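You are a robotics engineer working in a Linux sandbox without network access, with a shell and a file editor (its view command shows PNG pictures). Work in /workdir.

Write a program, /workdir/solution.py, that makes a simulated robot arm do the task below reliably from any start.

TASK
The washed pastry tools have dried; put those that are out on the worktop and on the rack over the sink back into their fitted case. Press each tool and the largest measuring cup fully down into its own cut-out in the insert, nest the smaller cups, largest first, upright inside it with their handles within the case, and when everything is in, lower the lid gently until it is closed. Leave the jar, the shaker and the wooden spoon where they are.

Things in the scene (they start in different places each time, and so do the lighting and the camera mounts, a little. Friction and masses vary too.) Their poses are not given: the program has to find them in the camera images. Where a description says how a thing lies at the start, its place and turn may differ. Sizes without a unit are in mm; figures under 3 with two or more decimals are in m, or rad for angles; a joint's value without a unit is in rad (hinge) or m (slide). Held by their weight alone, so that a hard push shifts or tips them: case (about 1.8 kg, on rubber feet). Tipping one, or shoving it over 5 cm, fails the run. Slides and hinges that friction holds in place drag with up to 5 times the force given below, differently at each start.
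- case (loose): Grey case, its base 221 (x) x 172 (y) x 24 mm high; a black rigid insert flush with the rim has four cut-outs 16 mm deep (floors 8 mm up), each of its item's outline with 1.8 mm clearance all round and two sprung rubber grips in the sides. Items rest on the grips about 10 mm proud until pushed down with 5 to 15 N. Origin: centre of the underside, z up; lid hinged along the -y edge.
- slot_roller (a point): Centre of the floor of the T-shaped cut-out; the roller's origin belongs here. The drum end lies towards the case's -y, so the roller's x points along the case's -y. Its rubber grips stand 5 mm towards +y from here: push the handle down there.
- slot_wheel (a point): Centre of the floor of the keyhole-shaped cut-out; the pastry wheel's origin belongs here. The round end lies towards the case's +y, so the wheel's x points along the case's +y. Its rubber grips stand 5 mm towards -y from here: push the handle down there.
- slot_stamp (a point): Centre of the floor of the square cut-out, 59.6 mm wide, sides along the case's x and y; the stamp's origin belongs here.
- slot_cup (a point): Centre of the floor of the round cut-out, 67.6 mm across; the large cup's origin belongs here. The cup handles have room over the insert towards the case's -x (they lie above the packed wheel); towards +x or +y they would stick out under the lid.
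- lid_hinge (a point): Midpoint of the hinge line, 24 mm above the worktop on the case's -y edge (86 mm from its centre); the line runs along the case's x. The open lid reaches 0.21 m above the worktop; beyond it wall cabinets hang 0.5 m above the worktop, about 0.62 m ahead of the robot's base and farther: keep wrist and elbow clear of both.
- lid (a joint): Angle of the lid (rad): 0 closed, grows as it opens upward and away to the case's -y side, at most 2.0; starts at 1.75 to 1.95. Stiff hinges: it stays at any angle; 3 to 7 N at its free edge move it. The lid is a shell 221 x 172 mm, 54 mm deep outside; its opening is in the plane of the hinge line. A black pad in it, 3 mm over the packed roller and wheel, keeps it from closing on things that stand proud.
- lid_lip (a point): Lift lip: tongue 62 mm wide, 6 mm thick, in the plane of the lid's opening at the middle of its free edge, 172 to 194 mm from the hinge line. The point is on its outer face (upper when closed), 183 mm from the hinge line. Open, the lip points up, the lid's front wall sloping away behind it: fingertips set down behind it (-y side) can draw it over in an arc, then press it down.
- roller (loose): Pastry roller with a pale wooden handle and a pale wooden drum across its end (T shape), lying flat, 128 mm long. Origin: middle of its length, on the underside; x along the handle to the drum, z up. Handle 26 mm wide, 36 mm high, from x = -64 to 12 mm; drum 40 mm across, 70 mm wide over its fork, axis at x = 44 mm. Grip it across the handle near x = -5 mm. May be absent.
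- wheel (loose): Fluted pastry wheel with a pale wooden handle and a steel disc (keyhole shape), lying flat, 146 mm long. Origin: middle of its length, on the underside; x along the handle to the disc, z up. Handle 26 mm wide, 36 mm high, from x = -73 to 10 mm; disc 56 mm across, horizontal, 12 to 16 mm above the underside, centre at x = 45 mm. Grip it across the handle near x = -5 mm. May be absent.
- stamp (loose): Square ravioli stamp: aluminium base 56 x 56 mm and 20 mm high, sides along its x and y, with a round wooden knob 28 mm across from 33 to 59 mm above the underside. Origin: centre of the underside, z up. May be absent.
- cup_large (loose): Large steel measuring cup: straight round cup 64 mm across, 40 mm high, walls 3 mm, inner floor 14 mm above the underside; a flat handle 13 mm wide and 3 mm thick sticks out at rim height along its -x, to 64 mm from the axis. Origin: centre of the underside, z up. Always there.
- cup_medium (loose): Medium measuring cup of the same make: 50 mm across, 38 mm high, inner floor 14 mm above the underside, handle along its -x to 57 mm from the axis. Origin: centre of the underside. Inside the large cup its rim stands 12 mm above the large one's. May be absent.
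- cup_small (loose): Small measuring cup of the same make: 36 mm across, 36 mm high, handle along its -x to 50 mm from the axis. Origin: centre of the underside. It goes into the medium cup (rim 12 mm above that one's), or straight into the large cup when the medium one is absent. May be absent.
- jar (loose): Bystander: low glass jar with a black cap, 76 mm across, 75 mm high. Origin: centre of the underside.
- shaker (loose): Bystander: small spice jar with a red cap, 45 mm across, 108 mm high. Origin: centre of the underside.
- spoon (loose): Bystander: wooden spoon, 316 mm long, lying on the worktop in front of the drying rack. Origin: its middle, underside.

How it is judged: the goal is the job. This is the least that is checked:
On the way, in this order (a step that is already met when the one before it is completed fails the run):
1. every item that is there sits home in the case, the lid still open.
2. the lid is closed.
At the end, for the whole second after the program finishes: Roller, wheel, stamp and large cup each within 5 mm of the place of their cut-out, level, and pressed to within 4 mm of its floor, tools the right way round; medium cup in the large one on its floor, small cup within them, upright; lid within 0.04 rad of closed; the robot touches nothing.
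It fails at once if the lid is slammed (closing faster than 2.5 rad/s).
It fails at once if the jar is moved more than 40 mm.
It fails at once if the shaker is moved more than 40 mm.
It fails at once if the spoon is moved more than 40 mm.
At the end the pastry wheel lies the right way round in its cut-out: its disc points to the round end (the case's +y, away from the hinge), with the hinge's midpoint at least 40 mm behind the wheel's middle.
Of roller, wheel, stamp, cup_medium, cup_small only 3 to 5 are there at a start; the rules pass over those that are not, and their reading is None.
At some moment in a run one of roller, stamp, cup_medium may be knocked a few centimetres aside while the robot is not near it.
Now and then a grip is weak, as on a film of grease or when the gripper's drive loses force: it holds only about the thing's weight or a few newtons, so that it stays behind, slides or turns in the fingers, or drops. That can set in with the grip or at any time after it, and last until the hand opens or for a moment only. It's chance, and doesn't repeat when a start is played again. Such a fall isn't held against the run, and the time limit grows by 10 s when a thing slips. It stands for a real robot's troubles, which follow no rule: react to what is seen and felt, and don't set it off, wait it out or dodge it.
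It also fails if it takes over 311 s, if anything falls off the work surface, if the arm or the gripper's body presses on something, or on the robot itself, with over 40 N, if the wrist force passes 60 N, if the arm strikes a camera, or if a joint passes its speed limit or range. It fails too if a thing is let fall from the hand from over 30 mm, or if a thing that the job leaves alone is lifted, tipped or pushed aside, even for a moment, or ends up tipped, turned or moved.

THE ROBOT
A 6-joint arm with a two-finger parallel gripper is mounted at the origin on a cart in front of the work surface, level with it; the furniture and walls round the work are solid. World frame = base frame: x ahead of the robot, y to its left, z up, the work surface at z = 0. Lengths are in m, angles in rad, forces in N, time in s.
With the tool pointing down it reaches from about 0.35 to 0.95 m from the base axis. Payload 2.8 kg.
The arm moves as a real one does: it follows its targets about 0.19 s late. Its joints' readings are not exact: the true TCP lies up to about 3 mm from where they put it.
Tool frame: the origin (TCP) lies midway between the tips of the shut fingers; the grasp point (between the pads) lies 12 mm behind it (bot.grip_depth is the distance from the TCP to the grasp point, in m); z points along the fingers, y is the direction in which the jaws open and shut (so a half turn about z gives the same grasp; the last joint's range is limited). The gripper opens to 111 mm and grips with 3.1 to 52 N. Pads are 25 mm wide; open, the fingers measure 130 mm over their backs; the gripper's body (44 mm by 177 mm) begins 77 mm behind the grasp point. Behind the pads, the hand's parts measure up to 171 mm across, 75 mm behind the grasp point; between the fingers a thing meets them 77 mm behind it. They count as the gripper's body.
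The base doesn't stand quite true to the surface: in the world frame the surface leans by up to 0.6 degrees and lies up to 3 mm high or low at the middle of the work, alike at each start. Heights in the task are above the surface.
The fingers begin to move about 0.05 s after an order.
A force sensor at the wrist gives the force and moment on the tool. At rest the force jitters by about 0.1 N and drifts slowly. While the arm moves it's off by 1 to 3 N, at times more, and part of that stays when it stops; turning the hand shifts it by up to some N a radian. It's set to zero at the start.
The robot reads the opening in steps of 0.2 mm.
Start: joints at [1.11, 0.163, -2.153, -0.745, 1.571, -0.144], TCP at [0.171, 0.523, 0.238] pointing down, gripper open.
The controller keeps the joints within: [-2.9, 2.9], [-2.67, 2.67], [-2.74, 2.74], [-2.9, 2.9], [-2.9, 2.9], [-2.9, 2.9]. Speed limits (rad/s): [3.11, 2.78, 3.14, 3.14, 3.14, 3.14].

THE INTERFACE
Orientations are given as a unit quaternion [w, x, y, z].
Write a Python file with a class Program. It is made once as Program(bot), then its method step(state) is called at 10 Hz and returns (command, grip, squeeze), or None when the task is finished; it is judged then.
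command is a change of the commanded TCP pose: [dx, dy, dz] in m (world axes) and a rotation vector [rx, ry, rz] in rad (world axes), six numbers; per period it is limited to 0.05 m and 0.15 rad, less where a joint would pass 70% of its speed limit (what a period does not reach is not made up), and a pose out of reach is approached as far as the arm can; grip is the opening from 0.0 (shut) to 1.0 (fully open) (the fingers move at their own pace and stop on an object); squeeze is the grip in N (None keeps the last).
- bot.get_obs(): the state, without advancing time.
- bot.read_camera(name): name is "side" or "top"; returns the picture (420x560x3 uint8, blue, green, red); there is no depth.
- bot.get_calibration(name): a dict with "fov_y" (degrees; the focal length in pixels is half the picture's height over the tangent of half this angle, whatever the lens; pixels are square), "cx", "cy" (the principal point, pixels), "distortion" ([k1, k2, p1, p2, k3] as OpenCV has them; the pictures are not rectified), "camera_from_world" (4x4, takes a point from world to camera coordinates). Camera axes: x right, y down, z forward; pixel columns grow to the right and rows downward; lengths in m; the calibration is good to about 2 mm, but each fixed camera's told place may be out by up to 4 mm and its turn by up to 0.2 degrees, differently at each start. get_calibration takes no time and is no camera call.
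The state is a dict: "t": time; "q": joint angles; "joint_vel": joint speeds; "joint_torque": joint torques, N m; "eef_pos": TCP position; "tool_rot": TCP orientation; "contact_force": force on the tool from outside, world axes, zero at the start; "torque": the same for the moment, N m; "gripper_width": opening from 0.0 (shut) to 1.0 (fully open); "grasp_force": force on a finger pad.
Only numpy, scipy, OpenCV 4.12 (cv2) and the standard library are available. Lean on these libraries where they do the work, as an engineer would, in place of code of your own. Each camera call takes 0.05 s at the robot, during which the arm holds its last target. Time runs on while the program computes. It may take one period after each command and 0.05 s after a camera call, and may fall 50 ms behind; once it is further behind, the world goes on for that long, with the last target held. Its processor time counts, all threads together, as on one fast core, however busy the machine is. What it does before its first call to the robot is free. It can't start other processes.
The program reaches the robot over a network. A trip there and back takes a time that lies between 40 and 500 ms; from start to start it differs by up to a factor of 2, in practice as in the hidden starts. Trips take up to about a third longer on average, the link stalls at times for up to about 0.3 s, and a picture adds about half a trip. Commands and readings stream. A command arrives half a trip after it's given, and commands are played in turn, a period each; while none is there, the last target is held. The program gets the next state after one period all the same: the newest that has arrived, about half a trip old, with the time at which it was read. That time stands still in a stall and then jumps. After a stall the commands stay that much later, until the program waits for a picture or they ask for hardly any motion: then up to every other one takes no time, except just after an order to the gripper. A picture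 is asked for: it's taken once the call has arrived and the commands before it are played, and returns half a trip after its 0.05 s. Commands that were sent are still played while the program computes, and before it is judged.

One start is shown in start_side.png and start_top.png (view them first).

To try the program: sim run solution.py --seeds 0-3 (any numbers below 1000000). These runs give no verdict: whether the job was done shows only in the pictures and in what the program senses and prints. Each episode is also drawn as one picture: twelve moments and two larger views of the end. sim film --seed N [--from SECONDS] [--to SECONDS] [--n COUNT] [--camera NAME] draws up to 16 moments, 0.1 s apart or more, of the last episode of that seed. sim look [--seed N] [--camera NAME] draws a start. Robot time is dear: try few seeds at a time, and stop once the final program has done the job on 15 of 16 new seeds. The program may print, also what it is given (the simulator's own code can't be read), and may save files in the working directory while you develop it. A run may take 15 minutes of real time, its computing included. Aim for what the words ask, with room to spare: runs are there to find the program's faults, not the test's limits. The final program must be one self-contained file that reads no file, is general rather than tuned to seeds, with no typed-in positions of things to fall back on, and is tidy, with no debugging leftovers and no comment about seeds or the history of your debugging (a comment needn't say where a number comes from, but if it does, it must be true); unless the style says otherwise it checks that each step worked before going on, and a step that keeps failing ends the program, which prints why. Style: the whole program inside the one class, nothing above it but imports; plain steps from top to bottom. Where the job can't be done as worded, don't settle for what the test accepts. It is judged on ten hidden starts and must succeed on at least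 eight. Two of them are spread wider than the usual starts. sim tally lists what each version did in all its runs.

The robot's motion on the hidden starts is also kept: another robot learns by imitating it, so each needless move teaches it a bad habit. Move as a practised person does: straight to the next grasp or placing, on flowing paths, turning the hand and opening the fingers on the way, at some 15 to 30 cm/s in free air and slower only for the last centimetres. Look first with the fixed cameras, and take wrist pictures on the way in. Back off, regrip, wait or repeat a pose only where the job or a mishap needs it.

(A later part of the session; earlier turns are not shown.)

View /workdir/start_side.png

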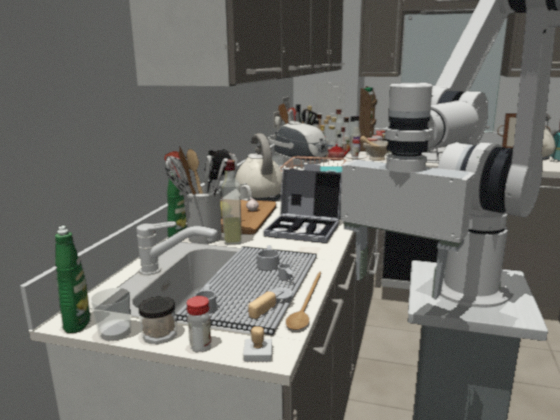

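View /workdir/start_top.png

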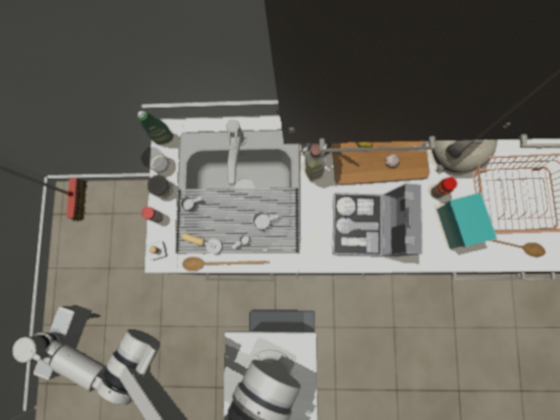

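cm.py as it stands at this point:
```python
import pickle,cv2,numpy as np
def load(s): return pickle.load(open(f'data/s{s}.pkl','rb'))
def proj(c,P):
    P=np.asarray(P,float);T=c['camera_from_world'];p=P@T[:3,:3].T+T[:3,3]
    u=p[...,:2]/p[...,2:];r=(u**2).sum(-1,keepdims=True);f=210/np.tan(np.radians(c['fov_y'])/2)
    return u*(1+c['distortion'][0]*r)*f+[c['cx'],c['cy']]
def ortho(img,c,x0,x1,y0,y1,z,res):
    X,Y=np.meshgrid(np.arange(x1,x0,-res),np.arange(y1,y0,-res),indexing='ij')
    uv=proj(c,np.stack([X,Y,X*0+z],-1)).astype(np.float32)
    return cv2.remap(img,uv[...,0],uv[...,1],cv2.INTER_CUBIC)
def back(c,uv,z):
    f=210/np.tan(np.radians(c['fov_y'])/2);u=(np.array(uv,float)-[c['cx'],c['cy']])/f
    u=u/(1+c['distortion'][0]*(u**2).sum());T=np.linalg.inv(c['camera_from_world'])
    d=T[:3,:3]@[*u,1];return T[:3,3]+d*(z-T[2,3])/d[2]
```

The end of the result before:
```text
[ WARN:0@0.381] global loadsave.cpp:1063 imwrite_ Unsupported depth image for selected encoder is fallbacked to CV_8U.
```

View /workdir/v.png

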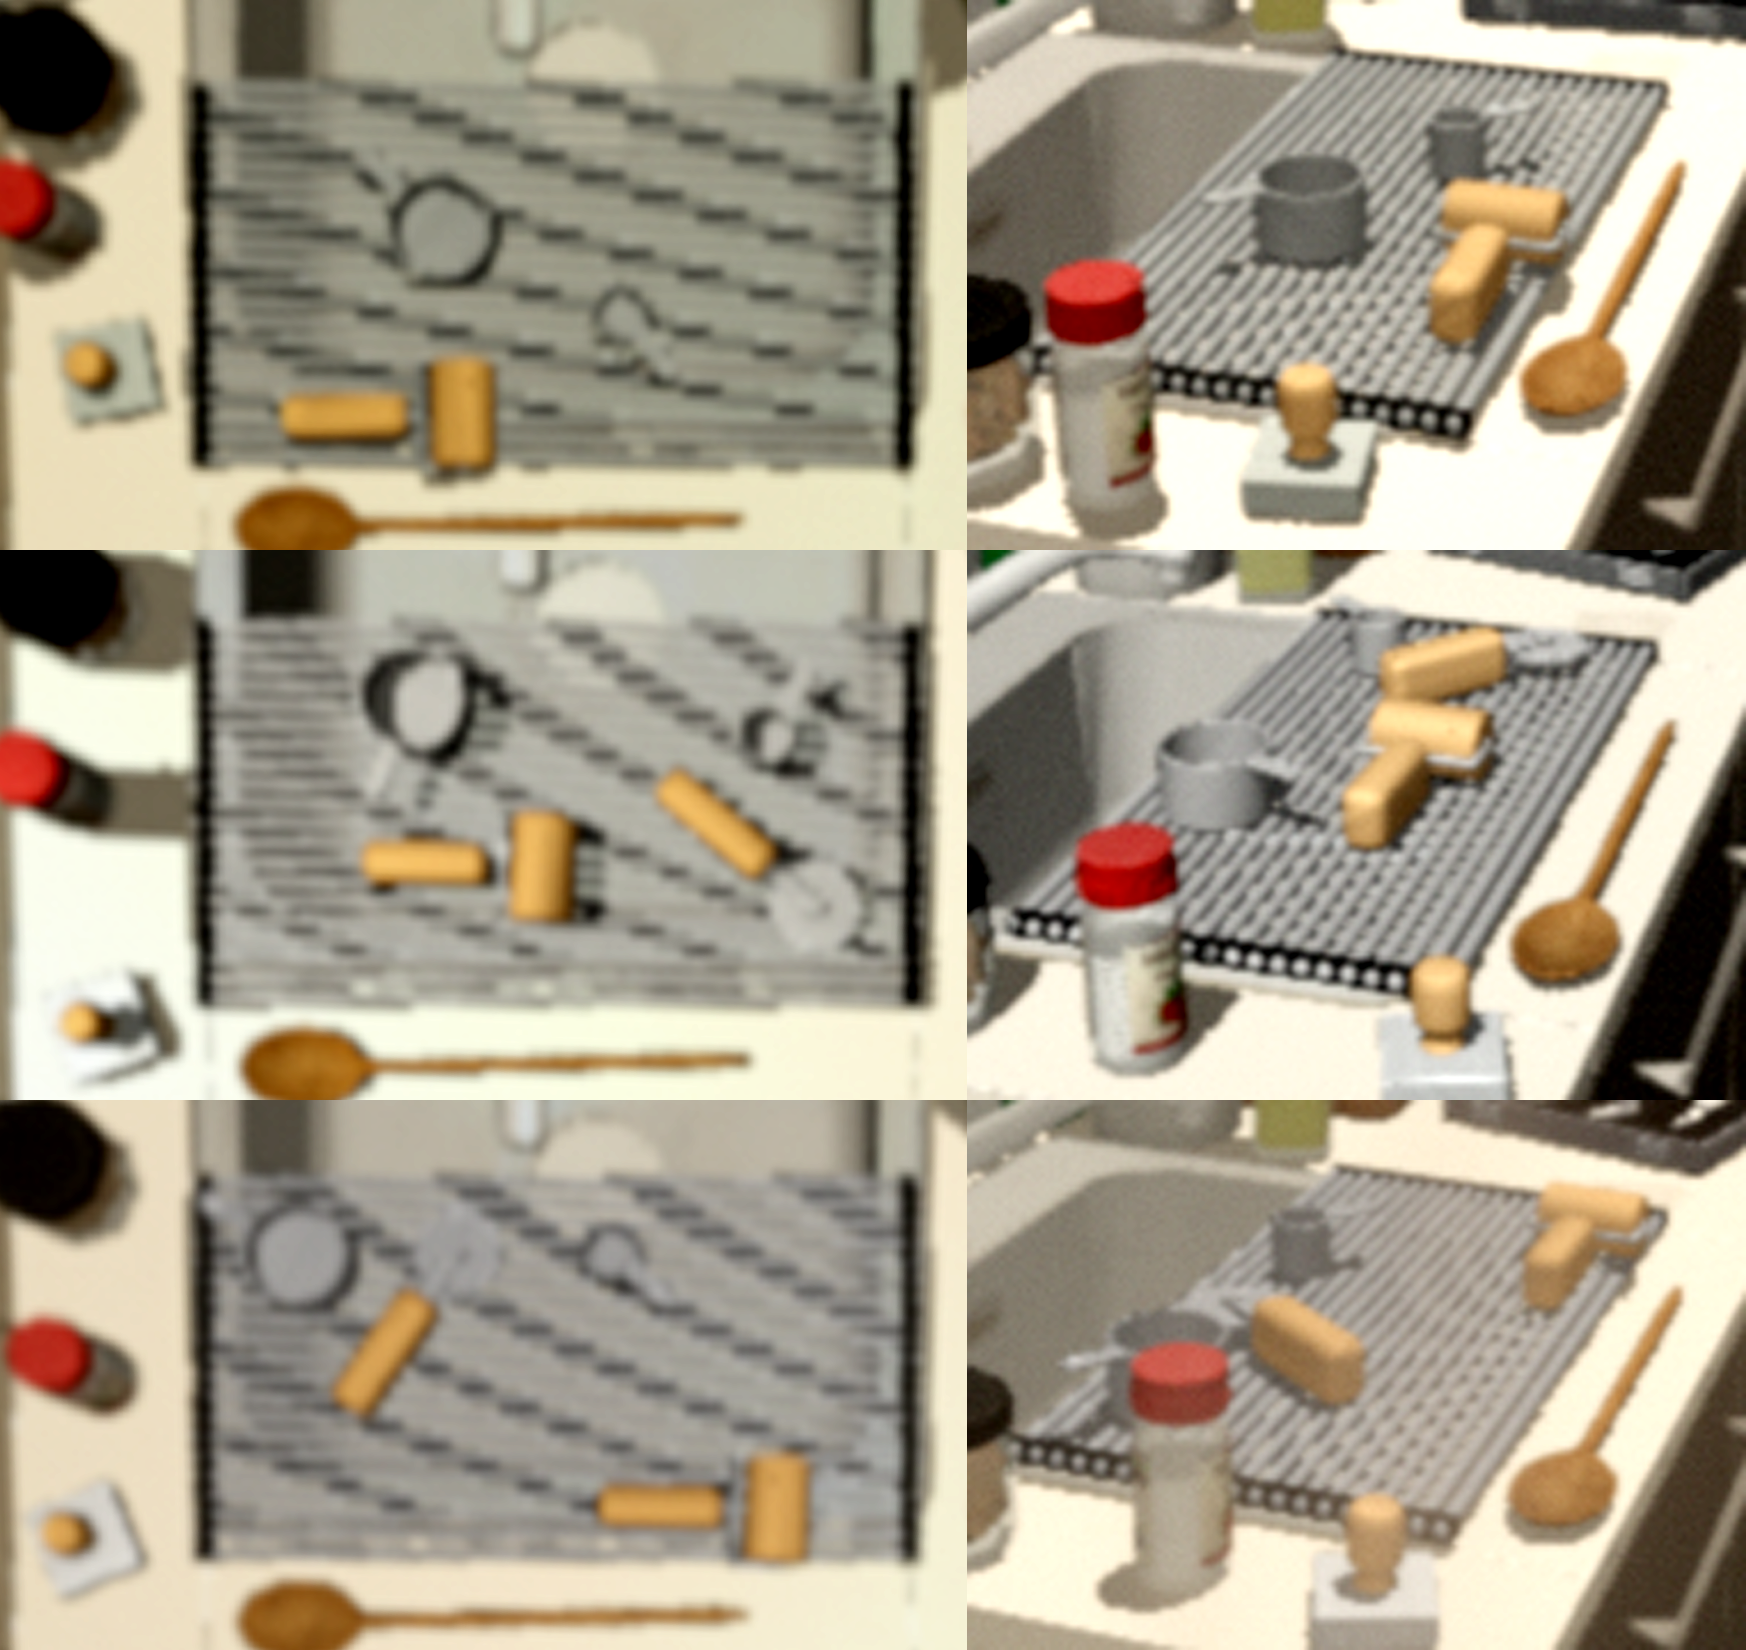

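```bash
cd /workdir; cat > m1.py <<'E'
from cm import *
from scipy.optimize import least_squares
np.set_printoptions(suppress=True,precision=4)
d=load('e0');L=d['log'][::5]
Q=np.array([l['q'] for l in L]);P=np.array([l['eef_pos'] for l in L])
r=P[:,0]*np.cos(Q[:,0])+P[:,1]*np.sin(Q[:,0]);t=-P[:,0]*np.sin(Q[:,0])+P[:,1]*np.cos(Q[:,0])
print(t.mean(),t.std(),(Q[:,1]-Q[:,2]+Q[:,3]).mean())
def f(x):
    a=Q[:,1];b=Q[:,1]-Q[:,2]
    return np.r_[x[0]*np.sin(a)+x[1]*np.sin(b)+x[2]-r,x[0]*np.cos(a)+x[1]*np.cos(b)+x[3]-P[:,2]]
o=least_squares(f,[.5,.4,.1,0]);print(o.x,o.fun.std())
# hand, rectified on its front face
from scipy.spatial.transform import Rotation as R
o=[]
for k,xx in((0,.022),(0,0),(1,0)):
    p=d['pics'][k];Rm=R.from_quat(p['st']['tool_rot'],scalar_first=True).as_matrix()
    Z,Y=np.meshgrid(np.arange(.30,-.02,-.0003),np.arange(-.1,.1,.0003),indexing='ij')
    uv=proj(d['cal']['side'],np.stack([Y*0+xx,Y,-Z],-1)@Rm.T+p['st']['eef_pos']).astype(np.float32)
    im=cv2.remap(p['side'],uv[...,0],uv[...,1],cv2.INTER_CUBIC)
    for z in range(0,300,10): cv2.line(im,(0,int((300-z)/.3)),(25,int((300-z)/.3)),(0,0,255));cv2.line(im,(320,int((300-z)/.3)),(346,int((300-z)/.3)),(0,0,255));cv2.putText(im,str(z),(26,int((300-z)/.3)+4),0,.45,(0,0,255))
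    o.append(im)
cv2.imwrite('v.png',np.hstack(o))
o=[]
for s in (7,8,9):
    d=load(s);o.append(ortho(d['img']['top'][0],d['cal']['top'],.37,.66,-.37,-.10,.016,.0005))
cv2.imwrite('v1.png',np.hstack(o))
E
python3 m1.py
```

View /workdir/v.png

View /workdir/v1.png

```text
0.07912561246797178 0.0002058486679957303 1.5690232838887535
[0.4161 0.3509 0.2196 0.0663] 0.0009322950147363506
```

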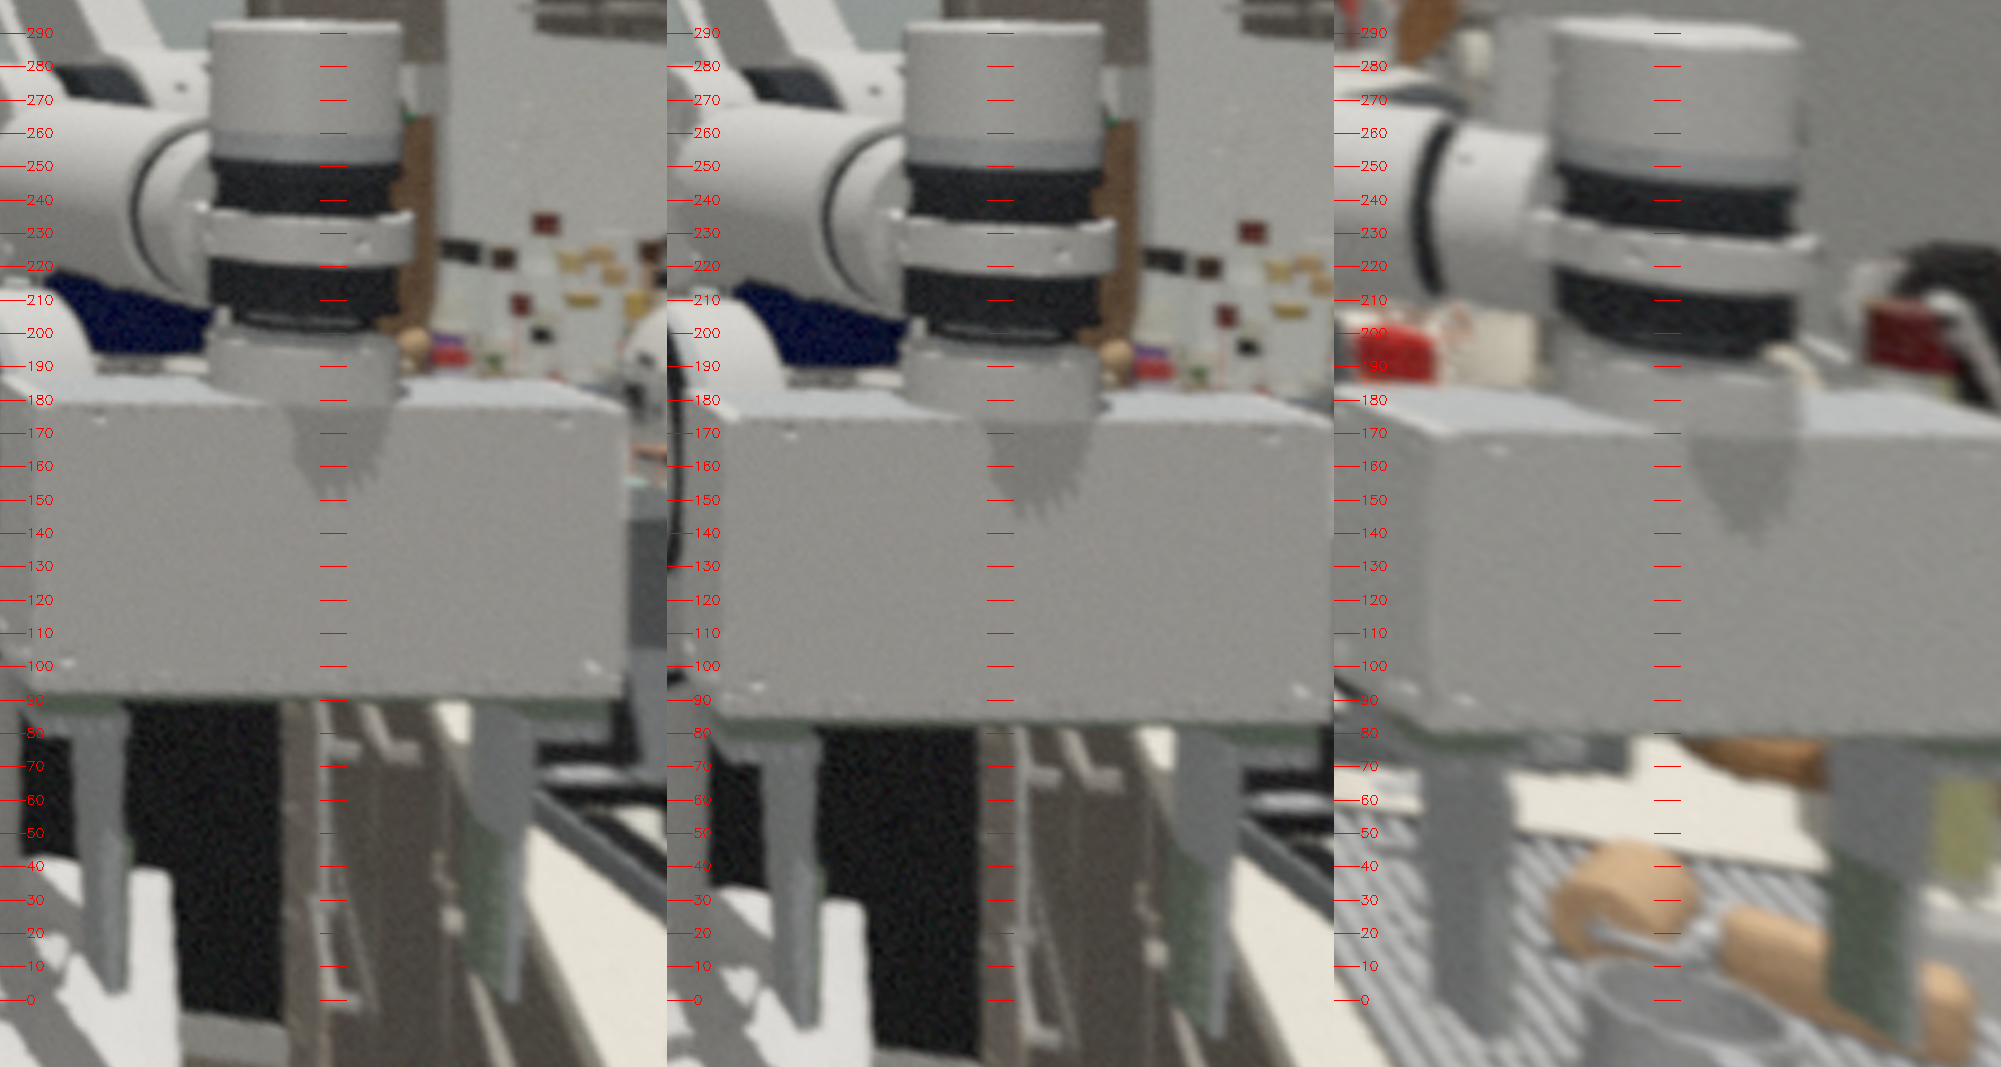

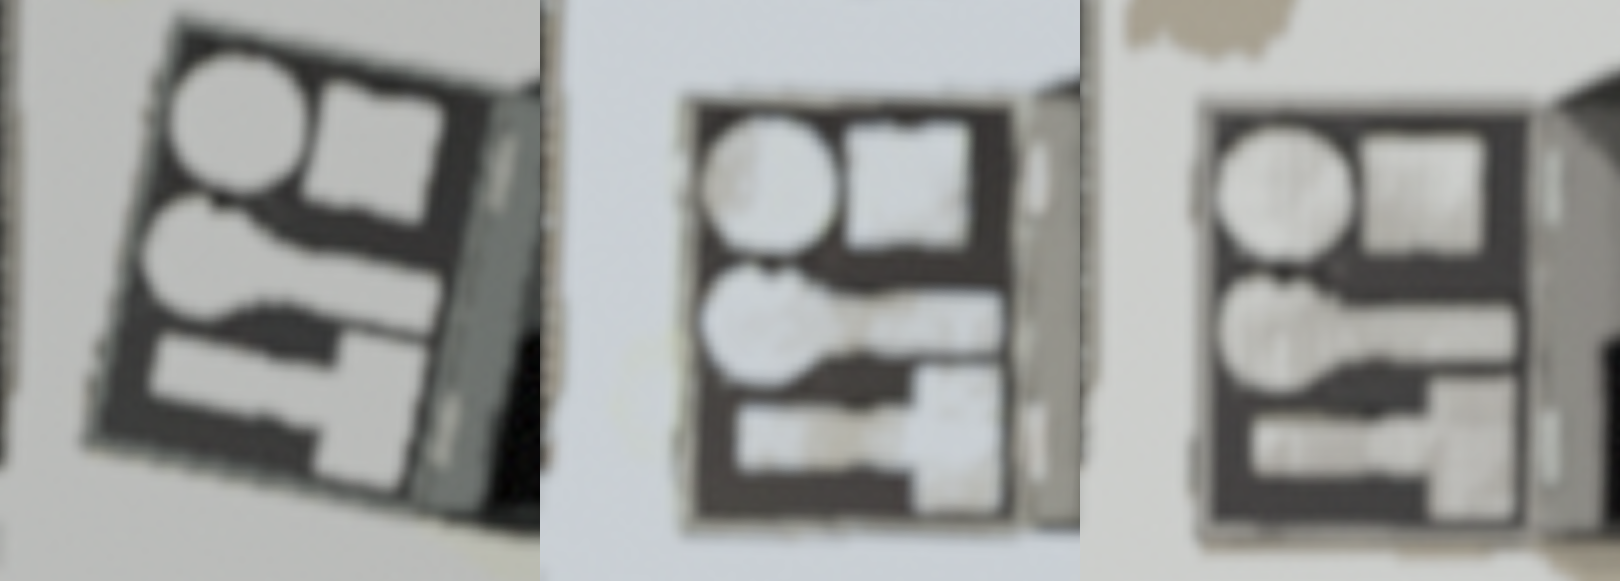

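```bash
cd /workdir; cat > eng.py <<'E'
from cm import *
from scipy.optimize import minimize,least_squares
from scipy.spatial.transform import Rotation as R
np.set_printoptions(suppress=True,precision=2,linewidth=160)
GAM=1.0
def grads(img,g=None):
    a=(img.astype(np.float32)/255)**(g or GAM)*255
    return cv2.Scharr(a,-1,1,0)/32,cv2.Scharr(a,-1,0,1)/32
def samp(im,uv):
    uv=uv.astype(np.float32);s=uv.shape[:-1];uv=uv.reshape(-1,uv.shape[-2],2)
    return cv2.remap(im,uv,None,cv2.INTER_LANCZOS4).reshape(s+im.shape[2:])
def eye(c): return np.linalg.inv(c['camera_from_world'])[:3,3]
def rect(x0,x1,y0,y1): return np.array([[x0,y0],[x1,y0],[x1,y1],[x0,y1]],float)
def circ(r,x=0,y=0,n=32):
    a=np.arange(n)*2*np.pi/n;return np.c_[x+r*np.cos(a),y+r*np.sin(a)]
def dens(o,n):
    e=np.roll(o,-1,0)-o;t=(np.arange(n)+.5)/n
    return (o[:,None]+e[:,None]*t[:,None]).reshape(-1,2),np.repeat(e/np.linalg.norm(e,axis=1)[:,None],n,0)
def inside(o,p):
    e=np.roll(o,-1,0)-o;n=np.c_[e[:,1],-e[:,0]]/np.linalg.norm(e,axis=1)[:,None]
    return (p@n.T-(o*n).sum(1)).max(-1)
def Rz(a): return R.from_euler('z',a).as_matrix()
def resp(G,c,P,T):
    u=proj(c,P);t=proj(c,P+T*1e-3)-u;t/=np.linalg.norm(t,axis=-1,keepdims=True)
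    a,b=samp(G[0],u),samp(G[1],u)
    if a.ndim==u.ndim: return a*t[...,1:]-b*t[...,:1]
    return a*t[...,1]-b*t[...,0]
E
cat > m2.py <<'E'
from eng import *
import sys
g=float(sys.argv[1])
def slots(L):
    cx,cy,sx,sy,wx,wy,rx,ry,c=L[:9]
    return [[circ(32+c,cx,cy)],[rect(sx-28-c,sx+28+c,sy-28-c,sy+28+c)],[rect(wx-13-c,wx+13+c,wy-73-c,wy+30),circ(28+c,wx,wy+45)],[rect(rx-13-c,rx+13+c,ry-30,ry+64+c),rect(rx-35-c,rx+35+c,ry-64-c,ry-24+c)]]
def edges(L,e):
    P=[];T=[]
    for s,s0 in zip(slots(L),slots(L0)):
        for i,o in enumerate(s):
            n=2 if len(o)>4 else 16
            p,t=dens(o,n);p0,_=dens(s0[i],n)
            k=np.ones(len(p),bool) if len(s)==1 else inside(s0[1-i],p0)>4
            f=((e[:2]-p0)*np.c_[-t[:,1],t[:,0]]).sum(1)>0
            P.append(np.c_[p,np.where(f,L[9],24)][k]);T.append(np.c_[t,0*f][k])
    p,t=dens(rect(-L[10],L[10],-L[11],L[11]),40);P.append(np.c_[p,p[:,0]*0+24]);T.append(-np.c_[t,p[:,0]*0])
    return np.vstack(P),np.vstack(T)
L0=np.array([64,41,64,-28,-6,0,-63.5,-9.5,1.8,8,105,81.]);L=L0.copy()
D=[load(s) for s in range(12)]
for d in D:
    d['g']=cv2.cvtColor(d['img']['top'][0],cv2.COLOR_BGR2GRAY);d['G']=grads(d['g'],g);c=d['cal']['top']
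    P,T=edges(L,np.array([-200,150,1430]));G=grads(cv2.GaussianBlur(d['g'],(0,0),1.2),.5);best=[]
    for a in np.arange(-.5,.3,.05):
        X=np.array([[x,y,-2] for x in np.arange(460,580,4) for y in np.arange(-340,-180,4)])
        r=resp(G,c,(P@Rz(a).T+X[:,None])/1e3,T@Rz(a).T).mean(1);best.append((r.max(),*X[r.argmax(),:2],a*100))
    d['x']=np.array(max(best)[1:]);d['e']=(eye(c)*1e3-[*d['x'][:2],0])@Rz(d['x'][2]/100)
def sc(d,x,E):
    A=Rz(x[2]/100);r=resp(d['G'],d['cal']['top'],(E[0]@A.T+[x[0],x[1],-2])/1e3,E[1]@A.T);return np.arcsinh(r/8).mean()
for it in range(4):
    for d in D:
        E=edges(L,d['e']);d['x']=minimize(lambda x:-sc(d,x,E),d['x'],method='Nelder-Mead',options=dict(initial_simplex=d['x']+np.r_[np.zeros((1,3)),np.eye(3)],xatol=.02,fatol=1)).x
    F=lambda L:-sum(sc(d,d['x'],edges(L,d['e'])) for d in D)
    for i in range(len(L)):
        h=np.linspace(-1.5,1.5,7)*(5 if i==9 else 1);v=[F(L+np.eye(len(L))[i]*k) for k in h];p=np.polyfit(h,v,2);L[i]+=np.clip(-p[1]/2/abs(p[0]),h[0],h[-1])
    print(L,F(L))
print(np.array([d['x'] for d in D]).T)
A=0
X,Y=np.meshgrid(np.arange(125,-125,-.25),np.arange(100,-100,-.25),indexing='ij')
for d in D:
    x=d['x'];A=A+samp(d['img']['top'][0].astype(np.float32),proj(d['cal']['top'],(np.stack([X,Y,X*0+24],-1)@Rz(x[2]/100).T+[x[0],x[1],-2])/1e3))/12
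A=A.astype(np.uint8)
for s in slots(L)+[[rect(-110.5,110.5,-86,86)]]:
    for o in s: cv2.polylines(A,[np.int32(np.c_[100-o[:,1],125-o[:,0]]*4)],True,(0,0,255))
cv2.imwrite('v.png',A)
E
python3 m2.py 2.2;python3 m2.py 1
```

View /workdir/v.png

```text
[ 63.83  40.95  63.66 -28.18  -5.5   -0.42 -62.55  -9.41   1.03   9.93 106.5   82.02] -24.156994581931468
[ 64.04  40.54  63.83 -28.46  -5.28  -0.83 -62.26  -9.69   0.85  11.97 108.    82.86] -24.437366107278724
[ 64.27  39.98  64.04 -28.95  -5.01  -1.31 -61.96 -10.14   0.69  13.86 109.5   83.52] -24.68764855237565
[ 64.53  39.51  64.32 -29.37  -4.69  -1.75 -61.58 -10.58   0.55  15.58 109.94  83.81] -24.859172876360898
[[ 507.13  499.1   515.    489.66  502.18  514.11  494.28  527.01  502.62  497.88  513.07  473.4 ]
 [-272.67 -296.44 -316.58 -359.9  -289.96 -241.1  -262.26 -244.63 -254.21 -241.21 -312.57 -254.02]
 [ -29.23    5.87  -26.21   -7.58  -27.19  -19.37  -15.41  -20.97    0.02   -0.43  -24.15  -28.72]]
[ 63.95  40.97  63.82 -28.32  -5.43  -0.39 -62.51  -9.1    1.89  10.37 106.21  81.22] -25.096654800849986
[ 64.24  40.76  63.95 -28.52  -5.18  -0.36 -62.31  -8.96   1.73  12.56 106.35  81.27] -25.19028620374725
[ 64.42  40.62  64.03 -28.61  -4.99  -0.33 -62.13  -8.84   1.58  14.55 106.36  81.32] -25.24945428761662
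[ 64.52  40.52  64.07 -28.65  -4.88  -0.32 -62.01  -8.75   1.44  16.38 106.39  81.4 ] -25.287771447037453
[[ 506.79  499.22  514.71  489.42  502.14  514.03  494.43  526.53  502.85  498.65  512.56  473.52]
 [-273.55 -298.74 -317.32 -361.31 -290.9  -242.54 -263.39 -245.72 -255.42 -242.72 -314.1  -254.89]
 [ -28.77    6.67  -26.16   -6.71  -26.69  -18.97  -15.06  -20.57    0.42   -0.06  -23.72  -28.61]]
```

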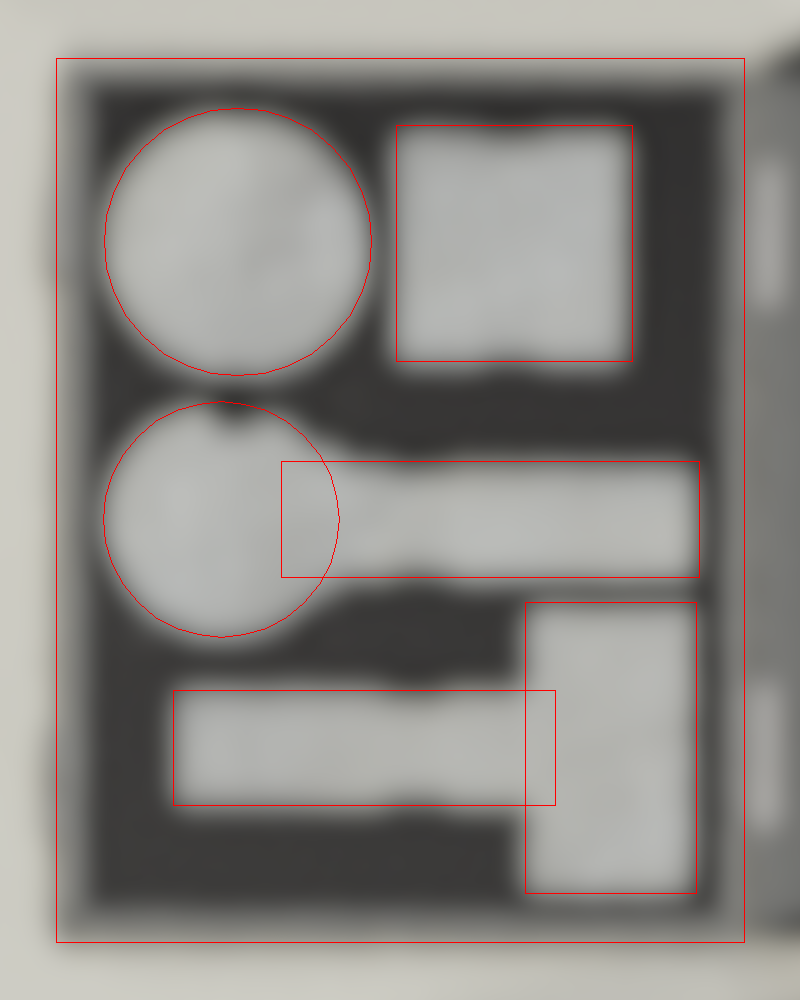

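```bash
cd /workdir; sed -i '/touch(.46,.08/d; /touch(.5,.41/d; s/,.010)/,.004)/' explore.py; for s in 1 10; do sim run explore.py --seeds $s | sed -n '1,2p;13,14p'; mv data/e.pkl data/se$s.pkl; done
cat >> eng.py <<'E'
def prism_edges(parts,e,blockers=(),step=3.):
    P=[];T=[];I=[]
    for k,(o,z0,z1) in enumerate(parts):
        d=np.roll(o,-1,0)-o;f=((e[:2]-o)*np.c_[d[:,1],-d[:,0]]).sum(1)>0
        lo=np.c_[o,o[:,0]*0+z0];hi=np.c_[o,o[:,0]*0+z1]
        v=(f|np.roll(f,1)) if len(o)==4 else f^np.roll(f,1)
        A=np.r_[hi,lo[f],lo[v]];B=np.r_[np.roll(hi,-1,0),np.roll(lo,-1,0)[f],hi[v]]
        for a,b in zip(A,B):
            l=np.linalg.norm(b-a);n=max(1,round(l/step));P.append(a+(b-a)*((np.arange(n)+.5)/n)[:,None]);T.append(np.tile((b-a)/l,(n,1)));I+=[k]*n
    P=np.vstack(P);T=np.vstack(T);ok=np.ones(len(P),bool);D=e-P;D/=np.linalg.norm(D,axis=1)[:,None]
    for o,z0,z1 in list(parts)+list(blockers):
        d=np.roll(o,-1,0)-o;n=np.c_[d[:,1],-d[:,0]]/np.linalg.norm(d,axis=1)[:,None]
        N=np.r_[np.c_[n,n[:,0]*0],[[0,0,1],[0,0,-1]]];h=np.r_[(n*o).sum(1),z1,-z0]-.2
        den=D@N.T+1e-12;t=(h-P@N.T)/den
        ok&=np.where(den<0,t,0).max(1)>np.where(den>0,t,1e9).min(1)
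    return P[ok],T[ok],np.array(I)[ok]
E
cat > m3.py <<'E'
from eng import *
def hand(H,w,link):
    a=Rz(link)[:2,:2]
    return [(rect(-H[0],H[0],-H[1],H[1]),H[2],H[3]),(circ(H[4]),H[5],H[6]),(circ(H[7]),H[8],H[9]),(rect(-H[10],H[10],w,w+H[11]),H[12],45),(rect(-H[10],H[10],-w-H[11],-w),H[12],45)],[(circ(28),178,260),(rect(-260,-25,-36,36)@a.T,202,270)]
H=np.array([22,88.5,90,179,29,252,291,33,221,236,12.5,8,0.])
def get(d,p,n,H):
    st=p['st'];A=R.from_quat(st['tool_rot'],scalar_first=True).as_matrix()@np.diag([1,-1,-1]);yaw=np.arctan2(A[1,0],A[0,0]);c=d['cal'][n]
    parts,bl=hand(H,st['gripper_width']*55.5,st['q'][0]-yaw)
    P,T,I=prism_edges(parts,(eye(c)-st['eef_pos'])@A*1e3,bl)
    k=(I<3)|(P[:,2]<44.9);P,T,I=P[k],T[k],I[k]
    W=P@A.T/1e3+st['eef_pos'];u=proj(c,W);t=proj(c,W+T@A.T*1e-3)-u;l=np.linalg.norm(t,axis=1)
    return u,np.c_[t[:,1],-t[:,0]]/l[:,None],I,l/l.max()
def sc(G,u,N,S,w):
    uu=u+S[:,None];r=samp(G[0],uu)*N[:,:1]+samp(G[1],uu)*N[:,1:]
    return np.arcsinh(np.sqrt((r**2).mean(-1))/6)@w
def shift(G,u,N,w):
    s=np.zeros(2)
    for h,k in((.5,7),(.15,3),(.04,3)):
        S=s+np.mgrid[-k:k+1,-k:k+1].reshape(2,-1).T*h;s=S[sc(G,u,N,S,w).argmax()]
    return s
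D=[load(s) for s in('e0','e1','e10')]
V=[dict(d=d,p=p,n=n,G=grads(p[n])) for d in D for n in('top','side') for p in d['pics']]
for it in range(3):
    for v in V:
        u,N,I,w=get(v['d'],v['p'],v['n'],H);v['s']=shift(v['G'],u,N,w)
    def F(H):
        t=0
        for v in V:
            u,N,I,w=get(v['d'],v['p'],v['n'],H)
            k=I==part if part<3 else I>=3
            if k.sum(): t+=np.array([sc(v['G'],u[k],N[k],v['s'][None],w[k])[0],w[k].sum()])
        return t[0]/t[1]
    if it<2:
      for i,part in enumerate([0,0,0,0,1,1,1,2,2,2,3,3,3]):
        h=np.linspace(-1.5,1.5,3);v=[-F(H+np.eye(len(H))[i]*k) for k in h];p=np.polyfit(h,v,2);H[i]+=np.clip(-p[1]/2/abs(p[0]),h[0],h[-1])
    print(H)
for d in D:
    for n in('top','side'): print(n,'\n',np.array([v['s'] for v in V if v['d'] is d and v['n']==n]).T)
o=[]
for v in V[28:52:2]:
    u,N,I,w=get(v['d'],v['p'],v['n'],H);u=u+v['s'];m=u.mean(0).round()
    im=cv2.resize(cv2.getRectSubPix(v['p'][v['n']],(121,121),tuple(m)),None,fx=4,fy=4,interpolation=cv2.INTER_CUBIC)
    for q in (u-m+60.5)*4: cv2.circle(im,tuple(q.astype(int)),0,(0,0,255),-1)
    o.append(im)
cv2.imwrite('v.png',np.vstack([np.hstack(o[i:i+4]) for i in range(0,12,4)]))
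E
time python3 m3.py
```

View /workdir/v.png

```text
seed 1: ran (47.97 s)
  peaks (forces smoothed over 0.04 s; joint_speed as a share of its limit): {'wrist_N': 15.73, 'joint_speed': 0.42}
    35.6667 [ 0.4     -0.11    -0.00335] [ 0.40021587 -0.10962238 -0.00237714] [-8.92840968  3.88248741 13.27054135] [0.75846291 1.6629748  0.01501552]
    45.6 [ 0.62   -0.15   -0.0026] [ 0.62031415 -0.14940066 -0.00149074] [-6.57867954 -0.64132526  9.07220561] [-1.40134874e-01  1.23006274e+00  7.90021265e-04]
seed 10: ran (48.35 s)
  peaks (forces smoothed over 0.04 s; joint_speed as a share of its limit): {'wrist_N': 21.04, 'joint_speed': 0.42}
    35.9833 [ 0.4    -0.11   -0.0035] [ 0.40023958 -0.10963459 -0.00238519] [-11.46231881   4.72379046  17.17910366] [1.03800825 2.26136058 0.03076922]
    45.975 [ 0.62   -0.15   -0.0026] [ 0.62017664 -0.14959123 -0.00152709] [-8.47507524 -1.13265683  9.81346299] [-0.21728836  1.6888659  -0.01140191]
[ 21.94  88.69  91.5  178.39  27.63 252.86 291.29  31.5  221.19 236.02  12.82   8.9   -1.5 ]
[ 22.14  88.75  91.59 178.55  27.25 252.86 291.47  30.   220.92 236.06  12.48   9.06  -3.  ]
[ 22.14  88.75  91.59 178.55  27.25 252.86 291.47  30.   220.92 236.06  12.48   9.06  -3.  ]
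top 
 [[-2.23 -1.69 -1.2  -0.65 -0.5  -0.11  0.42  0.72  0.31  0.74 -0.07 -0.15 -0.07 -1.35]
 [-0.92 -1.46 -1.96 -1.54 -1.65 -2.   -1.92 -1.53 -1.2  -1.35 -2.2  -1.92 -1.92 -1.54]]
side 
 [[ 0.54 -0.39 -0.81 -0.23 -0.46 -0.61 -0.35 -0.69 -0.5  -0.72 -0.5  -0.42 -0.46 -0.15]
 [ 0.39  0.61  0.69  0.81  1.04  0.81  0.74  0.85  0.72  0.89  0.85  0.74  0.85  0.85]]
top 
 [[-3.28 -3.04 -2.   -2.42 -1.78 -1.65 -1.35 -1.31 -1.31 -1.65 -0.08 -1.96]
 [ 1.85  1.04  0.    0.43  0.57 -0.43  0.61 -0.11  0.08 -0.23 -1.19 -0.23]]
side 
 [[ 0.74  0.08 -0.28  0.07  0.54  0.04 -0.19 -0.27 -0.07 -0.19  0.15  0.07]
 [-3.69 -2.65 -2.31 -2.04 -1.7  -1.81 -1.69 -1.65 -1.77 -1.81 -1.69 -1.89]]
top 
 [[-2.39 -1.89 -1.73 -1.23 -0.89 -0.57 -0.19 -0.24 -0.04 -0.27 -0.15 -0.81]
 [ 0.43 -0.24 -1.04 -0.66 -0.72 -1.22 -0.81 -0.85 -0.65 -0.61 -1.04 -1.04]]
side 
 [[ 0.19 -1.08 -1.54 -1.54 -1.05 -1.27 -1.19 -1.35 -1.07 -1.2  -0.89 -1.04]
 [-1.89 -1.23 -0.81 -0.54 -0.43 -0.35 -0.35 -0.39 -0.28 -0.39 -0.11 -0.35]]

real	0m30.000s
user	0m30.997s
sys	0m0.456s
```

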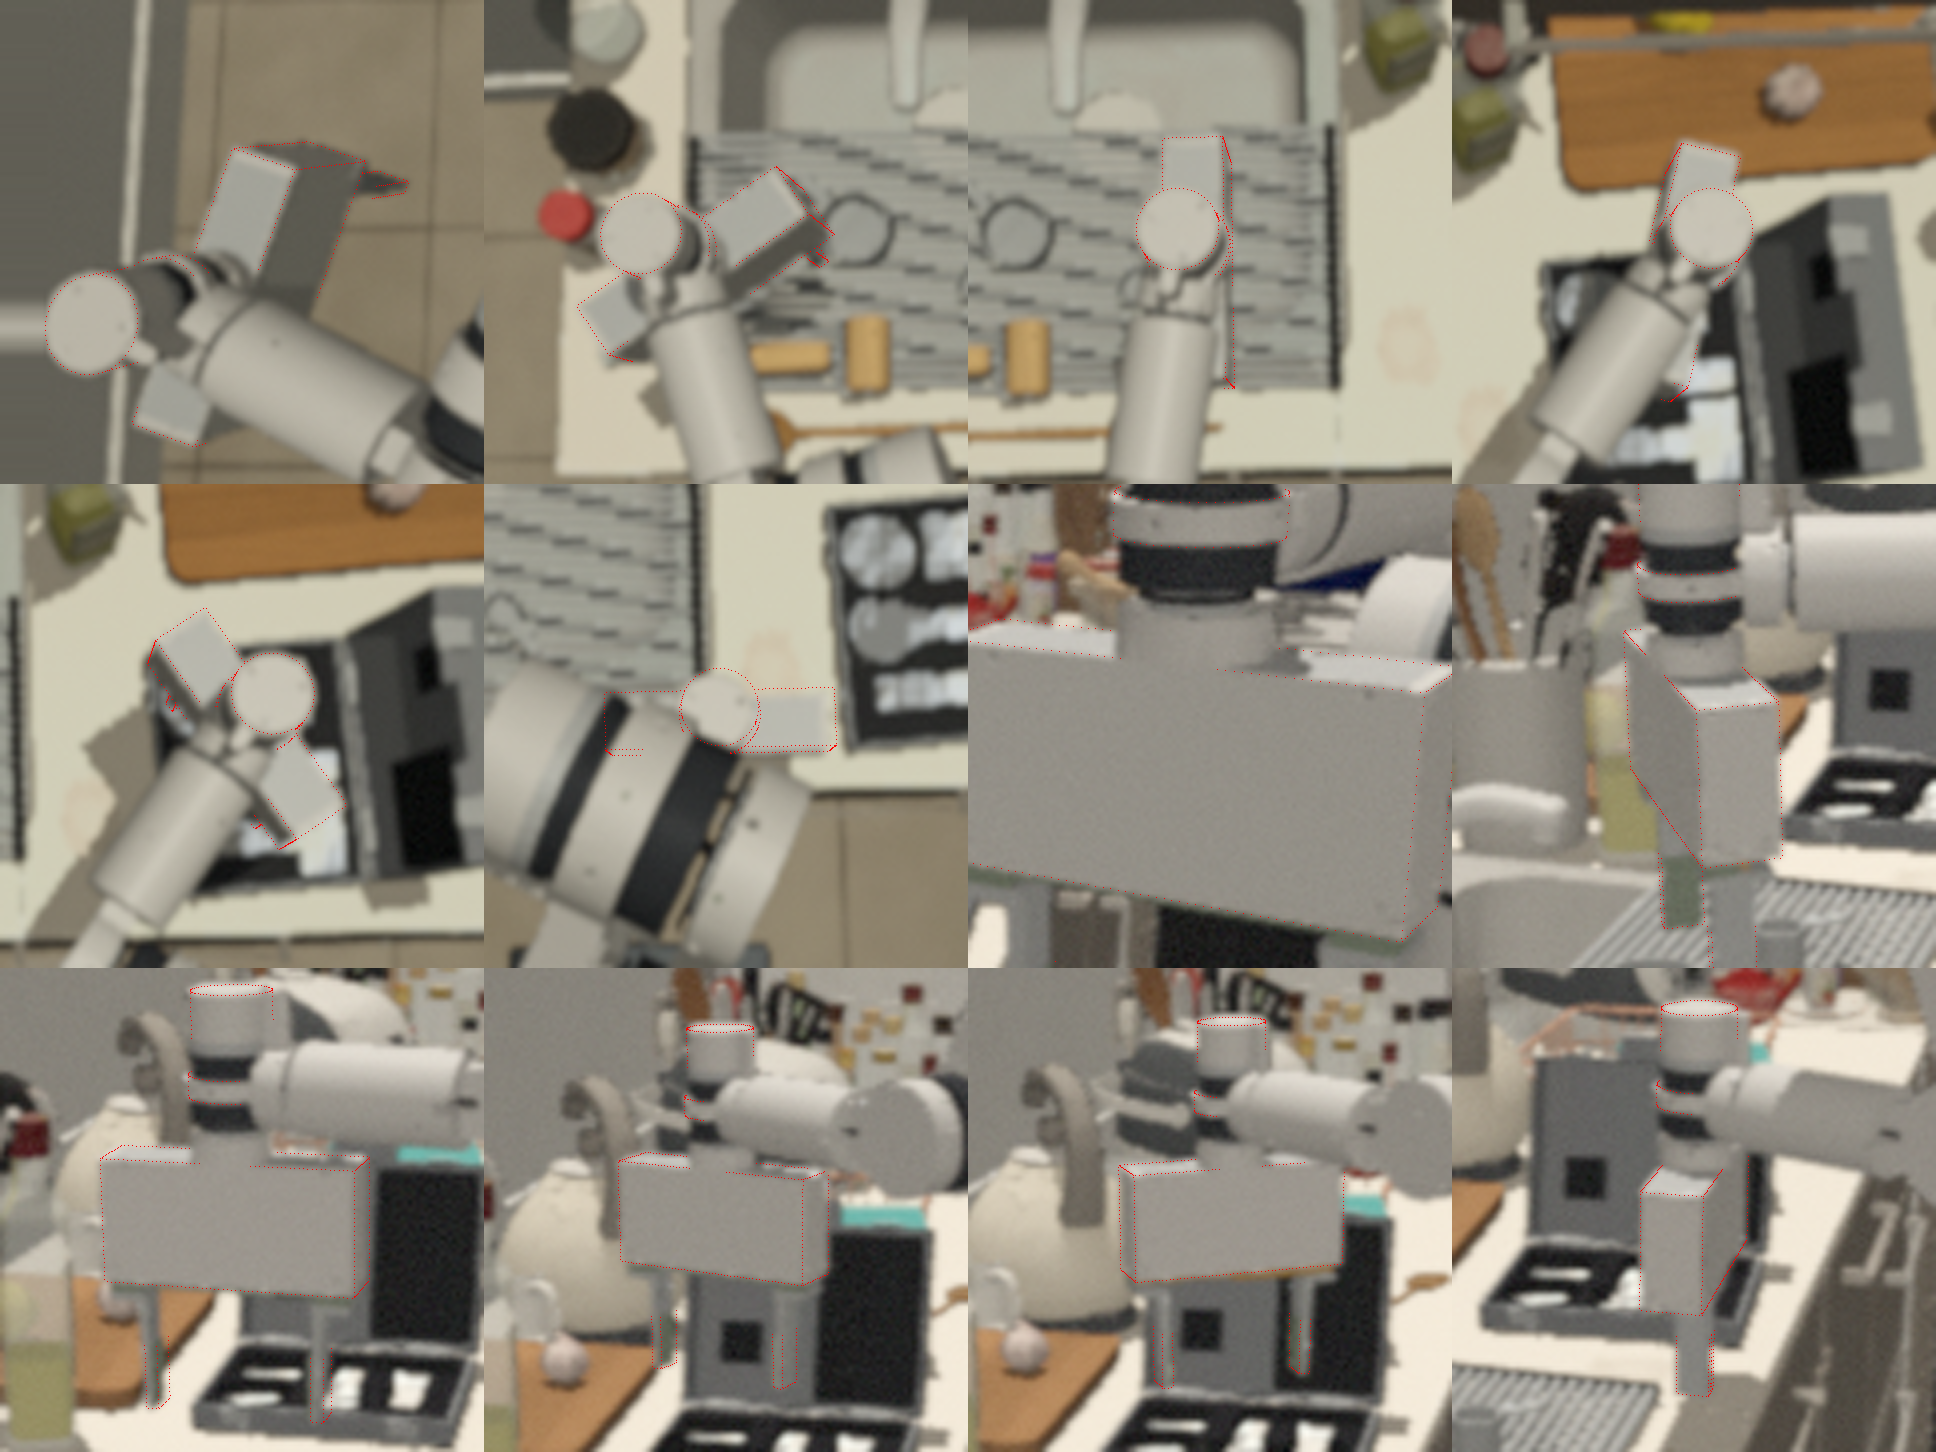

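```bash
cd /workdir; sed '/^for it in range(3)/,$d' m3.py > m4.py; cat >> m4.py <<'E'
H=np.array([22,88.5,91.5,178.5,27.3,252.8,291.4,31,221,236,12.5,9,-1.])
for v in V:
    u,N,I,w=get(v['d'],v['p'],v['n'],H);v['s']=shift(v['G'],u,N,w)
    v['sb']=v['s']+0
    S=np.mgrid[-10:11,-10:11].reshape(2,-1).T*.08
    v['parts']=[S[sc(v['G'],u[k]+v['s'],N[k],S,w[k]).argmax()] if k.sum()>10 else [np.nan]*2 for k in (I==0,I==1,I>=3)]
    v['P']=v['p']['st']['eef_pos']+[0,0,.22 if v['n']=='top' else .14];v['k']=[id(d) for d in D].index(id(v['d']))*2+(v['n']=='side')
for n in('top','side'):
    a=np.array([v['parts'] for v in V if v['n']==n]);print(n,np.nanmedian(a,0).ravel(),np.nanstd(a,0).ravel())
def res(x,sr):
    r=[]
    for v in V:
        c=dict(v['d']['cal'][v['n']]);e=x[v['k']*6:][:6];T=np.eye(4);T[:3,:3]=R.from_rotvec(e[:3]*.002).as_matrix();T[:3,3]=e[3:]*.003
        c['camera_from_world']=T@c['camera_from_world'];c['fov_y']*=1-x[36+v['k']%2]*.01
        P=v['P'];a=np.r_[P[:2],0]/np.hypot(*P[:2])
        r.append((proj(c,P+sr*(x[38]*a+x[39]*np.cross([0,0,1],a)))-proj(v['d']['cal'][v['n']],P)-v['s'])/.15)
    return np.r_[np.ravel(r),x]
for sr in (0,.003):
    o=least_squares(res,np.zeros(40),loss='cauchy',f_scale=2,args=(sr,));print(o.cost,o.x[:36].reshape(6,6),o.x[36:])
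    r=o.fun[:-40].reshape(-1,2)*.15
    for k in range(6): print(r[[v['k']==k for v in V]].T)
E
python3 m4.py
```

```text
top [ 0.    0.    0.24 -0.08 -0.4   0.  ] [0.29 0.35 0.34 0.4  0.47 0.48]
side [-0.08  0.    0.16  0.   -0.08  0.68] [0.15 0.14 0.47 0.22 0.26 0.46]
107.401976003705 [[ 0.06  0.03 -0.22 -0.44 -1.65 -0.7 ]
 [-1.2  -1.32 -0.22  0.75 -0.33 -0.72]
 [-0.09 -1.32 -0.99 -0.65 -0.01  0.5 ]
 [ 0.16 -0.43 -0.34  0.4  -1.62 -0.82]
 [ 0.46 -0.77 -0.49 -0.15 -0.3  -0.4 ]
 [-1.09 -1.71 -0.07  0.41 -1.33 -2.32]] [ 0.47 -0.04  0.    0.  ]
[[ 0.03  0.08  0.08 -0.09 -0.06  0.24 -0.05 -0.03 -0.2   0.08 -0.23 -0.05  0.37 -0.01]
 [ 0.28 -0.16  0.27 -0.47 -0.19 -0.   -0.02  0.25 -0.51  0.37  0.75  0.04 -0.29 -0.04]]
[[-0.12  0.14  0.46 -0.05  0.17  0.02 -0.36  0.13 -0.04  0.13 -0.04 -0.16  0.03 -0.15]
 [ 0.02  0.01  0.01 -0.05 -0.32  0.01  0.07 -0.04  0.06 -0.08 -0.02  0.12 -0.03  0.07]]
[[ 0.07 -0.03 -0.21  0.13 -0.13  0.19 -0.07  0.   -0.14  0.07 -1.65  0.26]
 [-0.02 -0.01  0.26 -0.54 -0.27  0.19 -0.7   0.1  -0.18  0.1   1.19  0.03]]
[[-0.05  0.06  0.29 -0.16 -0.52 -0.11  0.08  0.26  0.03  0.13 -0.02 -0.18]
 [ 0.09 -0.07  0.01  0.01 -0.26  0.11  0.02 -0.13  0.09  0.03 -0.16  0.14]]
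[[ 0.05  0.07 -0.3   0.12 -0.33  0.23  0.01  0.03 -0.42  0.03 -0.18  0.22]
 [ 0.01 -0.13  0.51 -0.05 -0.05  0.26 -0.2   0.37 -0.35 -0.13  0.5   0.05]]
[[-0.03 -0.12  0.22  0.23 -0.08  0.12 -0.08  0.23 -0.07  0.11 -0.15 -0.27]
 [ 0.01  0.06  0.06 -0.04 -0.16 -0.02  0.01  0.06 -0.01  0.02 -0.17  0.08]]
103.67444737820202 [[ 0.08 -0.    0.4  -0.18 -1.33 -0.65]
 [-1.35 -0.45 -0.28  0.38 -0.53 -0.09]
 [-0.16 -1.1  -0.23 -0.59  0.26  0.57]
 [ 0.01  0.37 -0.34  0.07 -1.85 -0.06]
 [ 0.29 -0.53  0.16 -0.12 -0.12 -0.33]
 [-1.26 -0.93 -0.1   0.11 -1.56 -1.41]] [ 0.34 -0.05  0.36  0.3 ]
[[ 0.03  0.08  0.07 -0.1  -0.09  0.25 -0.04 -0.02 -0.19  0.09 -0.27 -0.04  0.3   0.01]
 [ 0.37 -0.13  0.26 -0.49 -0.26 -0.01 -0.04  0.15 -0.57  0.27  0.59  0.04 -0.37 -0.02]]
[[-0.05  0.1   0.42 -0.08  0.11  0.08 -0.3   0.13 -0.01  0.13 -0.12 -0.09 -0.02 -0.14]
 [ 0.02  0.04  0.03 -0.03 -0.3   0.03  0.08 -0.05  0.06 -0.09 -0.06  0.11 -0.04  0.03]]
[[ 0.06 -0.02 -0.21  0.13 -0.17  0.21 -0.06 -0.   -0.14  0.07 -1.7   0.29]
 [-0.01 -0.01  0.26 -0.54 -0.32  0.23 -0.66  0.06 -0.19  0.06  1.08  0.07]]
[[-0.    0.03  0.26 -0.19 -0.59 -0.08  0.12  0.22  0.03  0.09 -0.13 -0.13]
 [ 0.08 -0.06  0.01  0.03 -0.25  0.13  0.03 -0.14  0.09  0.02 -0.21  0.13]]
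[[ 0.05  0.09 -0.3   0.11 -0.38  0.24  0.02  0.02 -0.42  0.02 -0.22  0.23]
 [ 0.04 -0.11  0.51 -0.06 -0.11  0.27 -0.19  0.3  -0.39 -0.2   0.37  0.07]]
[[-0.01 -0.11  0.22  0.22 -0.13  0.17 -0.04  0.2  -0.07  0.08 -0.25 -0.21]
 [ 0.01  0.07  0.05 -0.03 -0.15  0.    0.03  0.05 -0.01  0.01 -0.24  0.06]]
```

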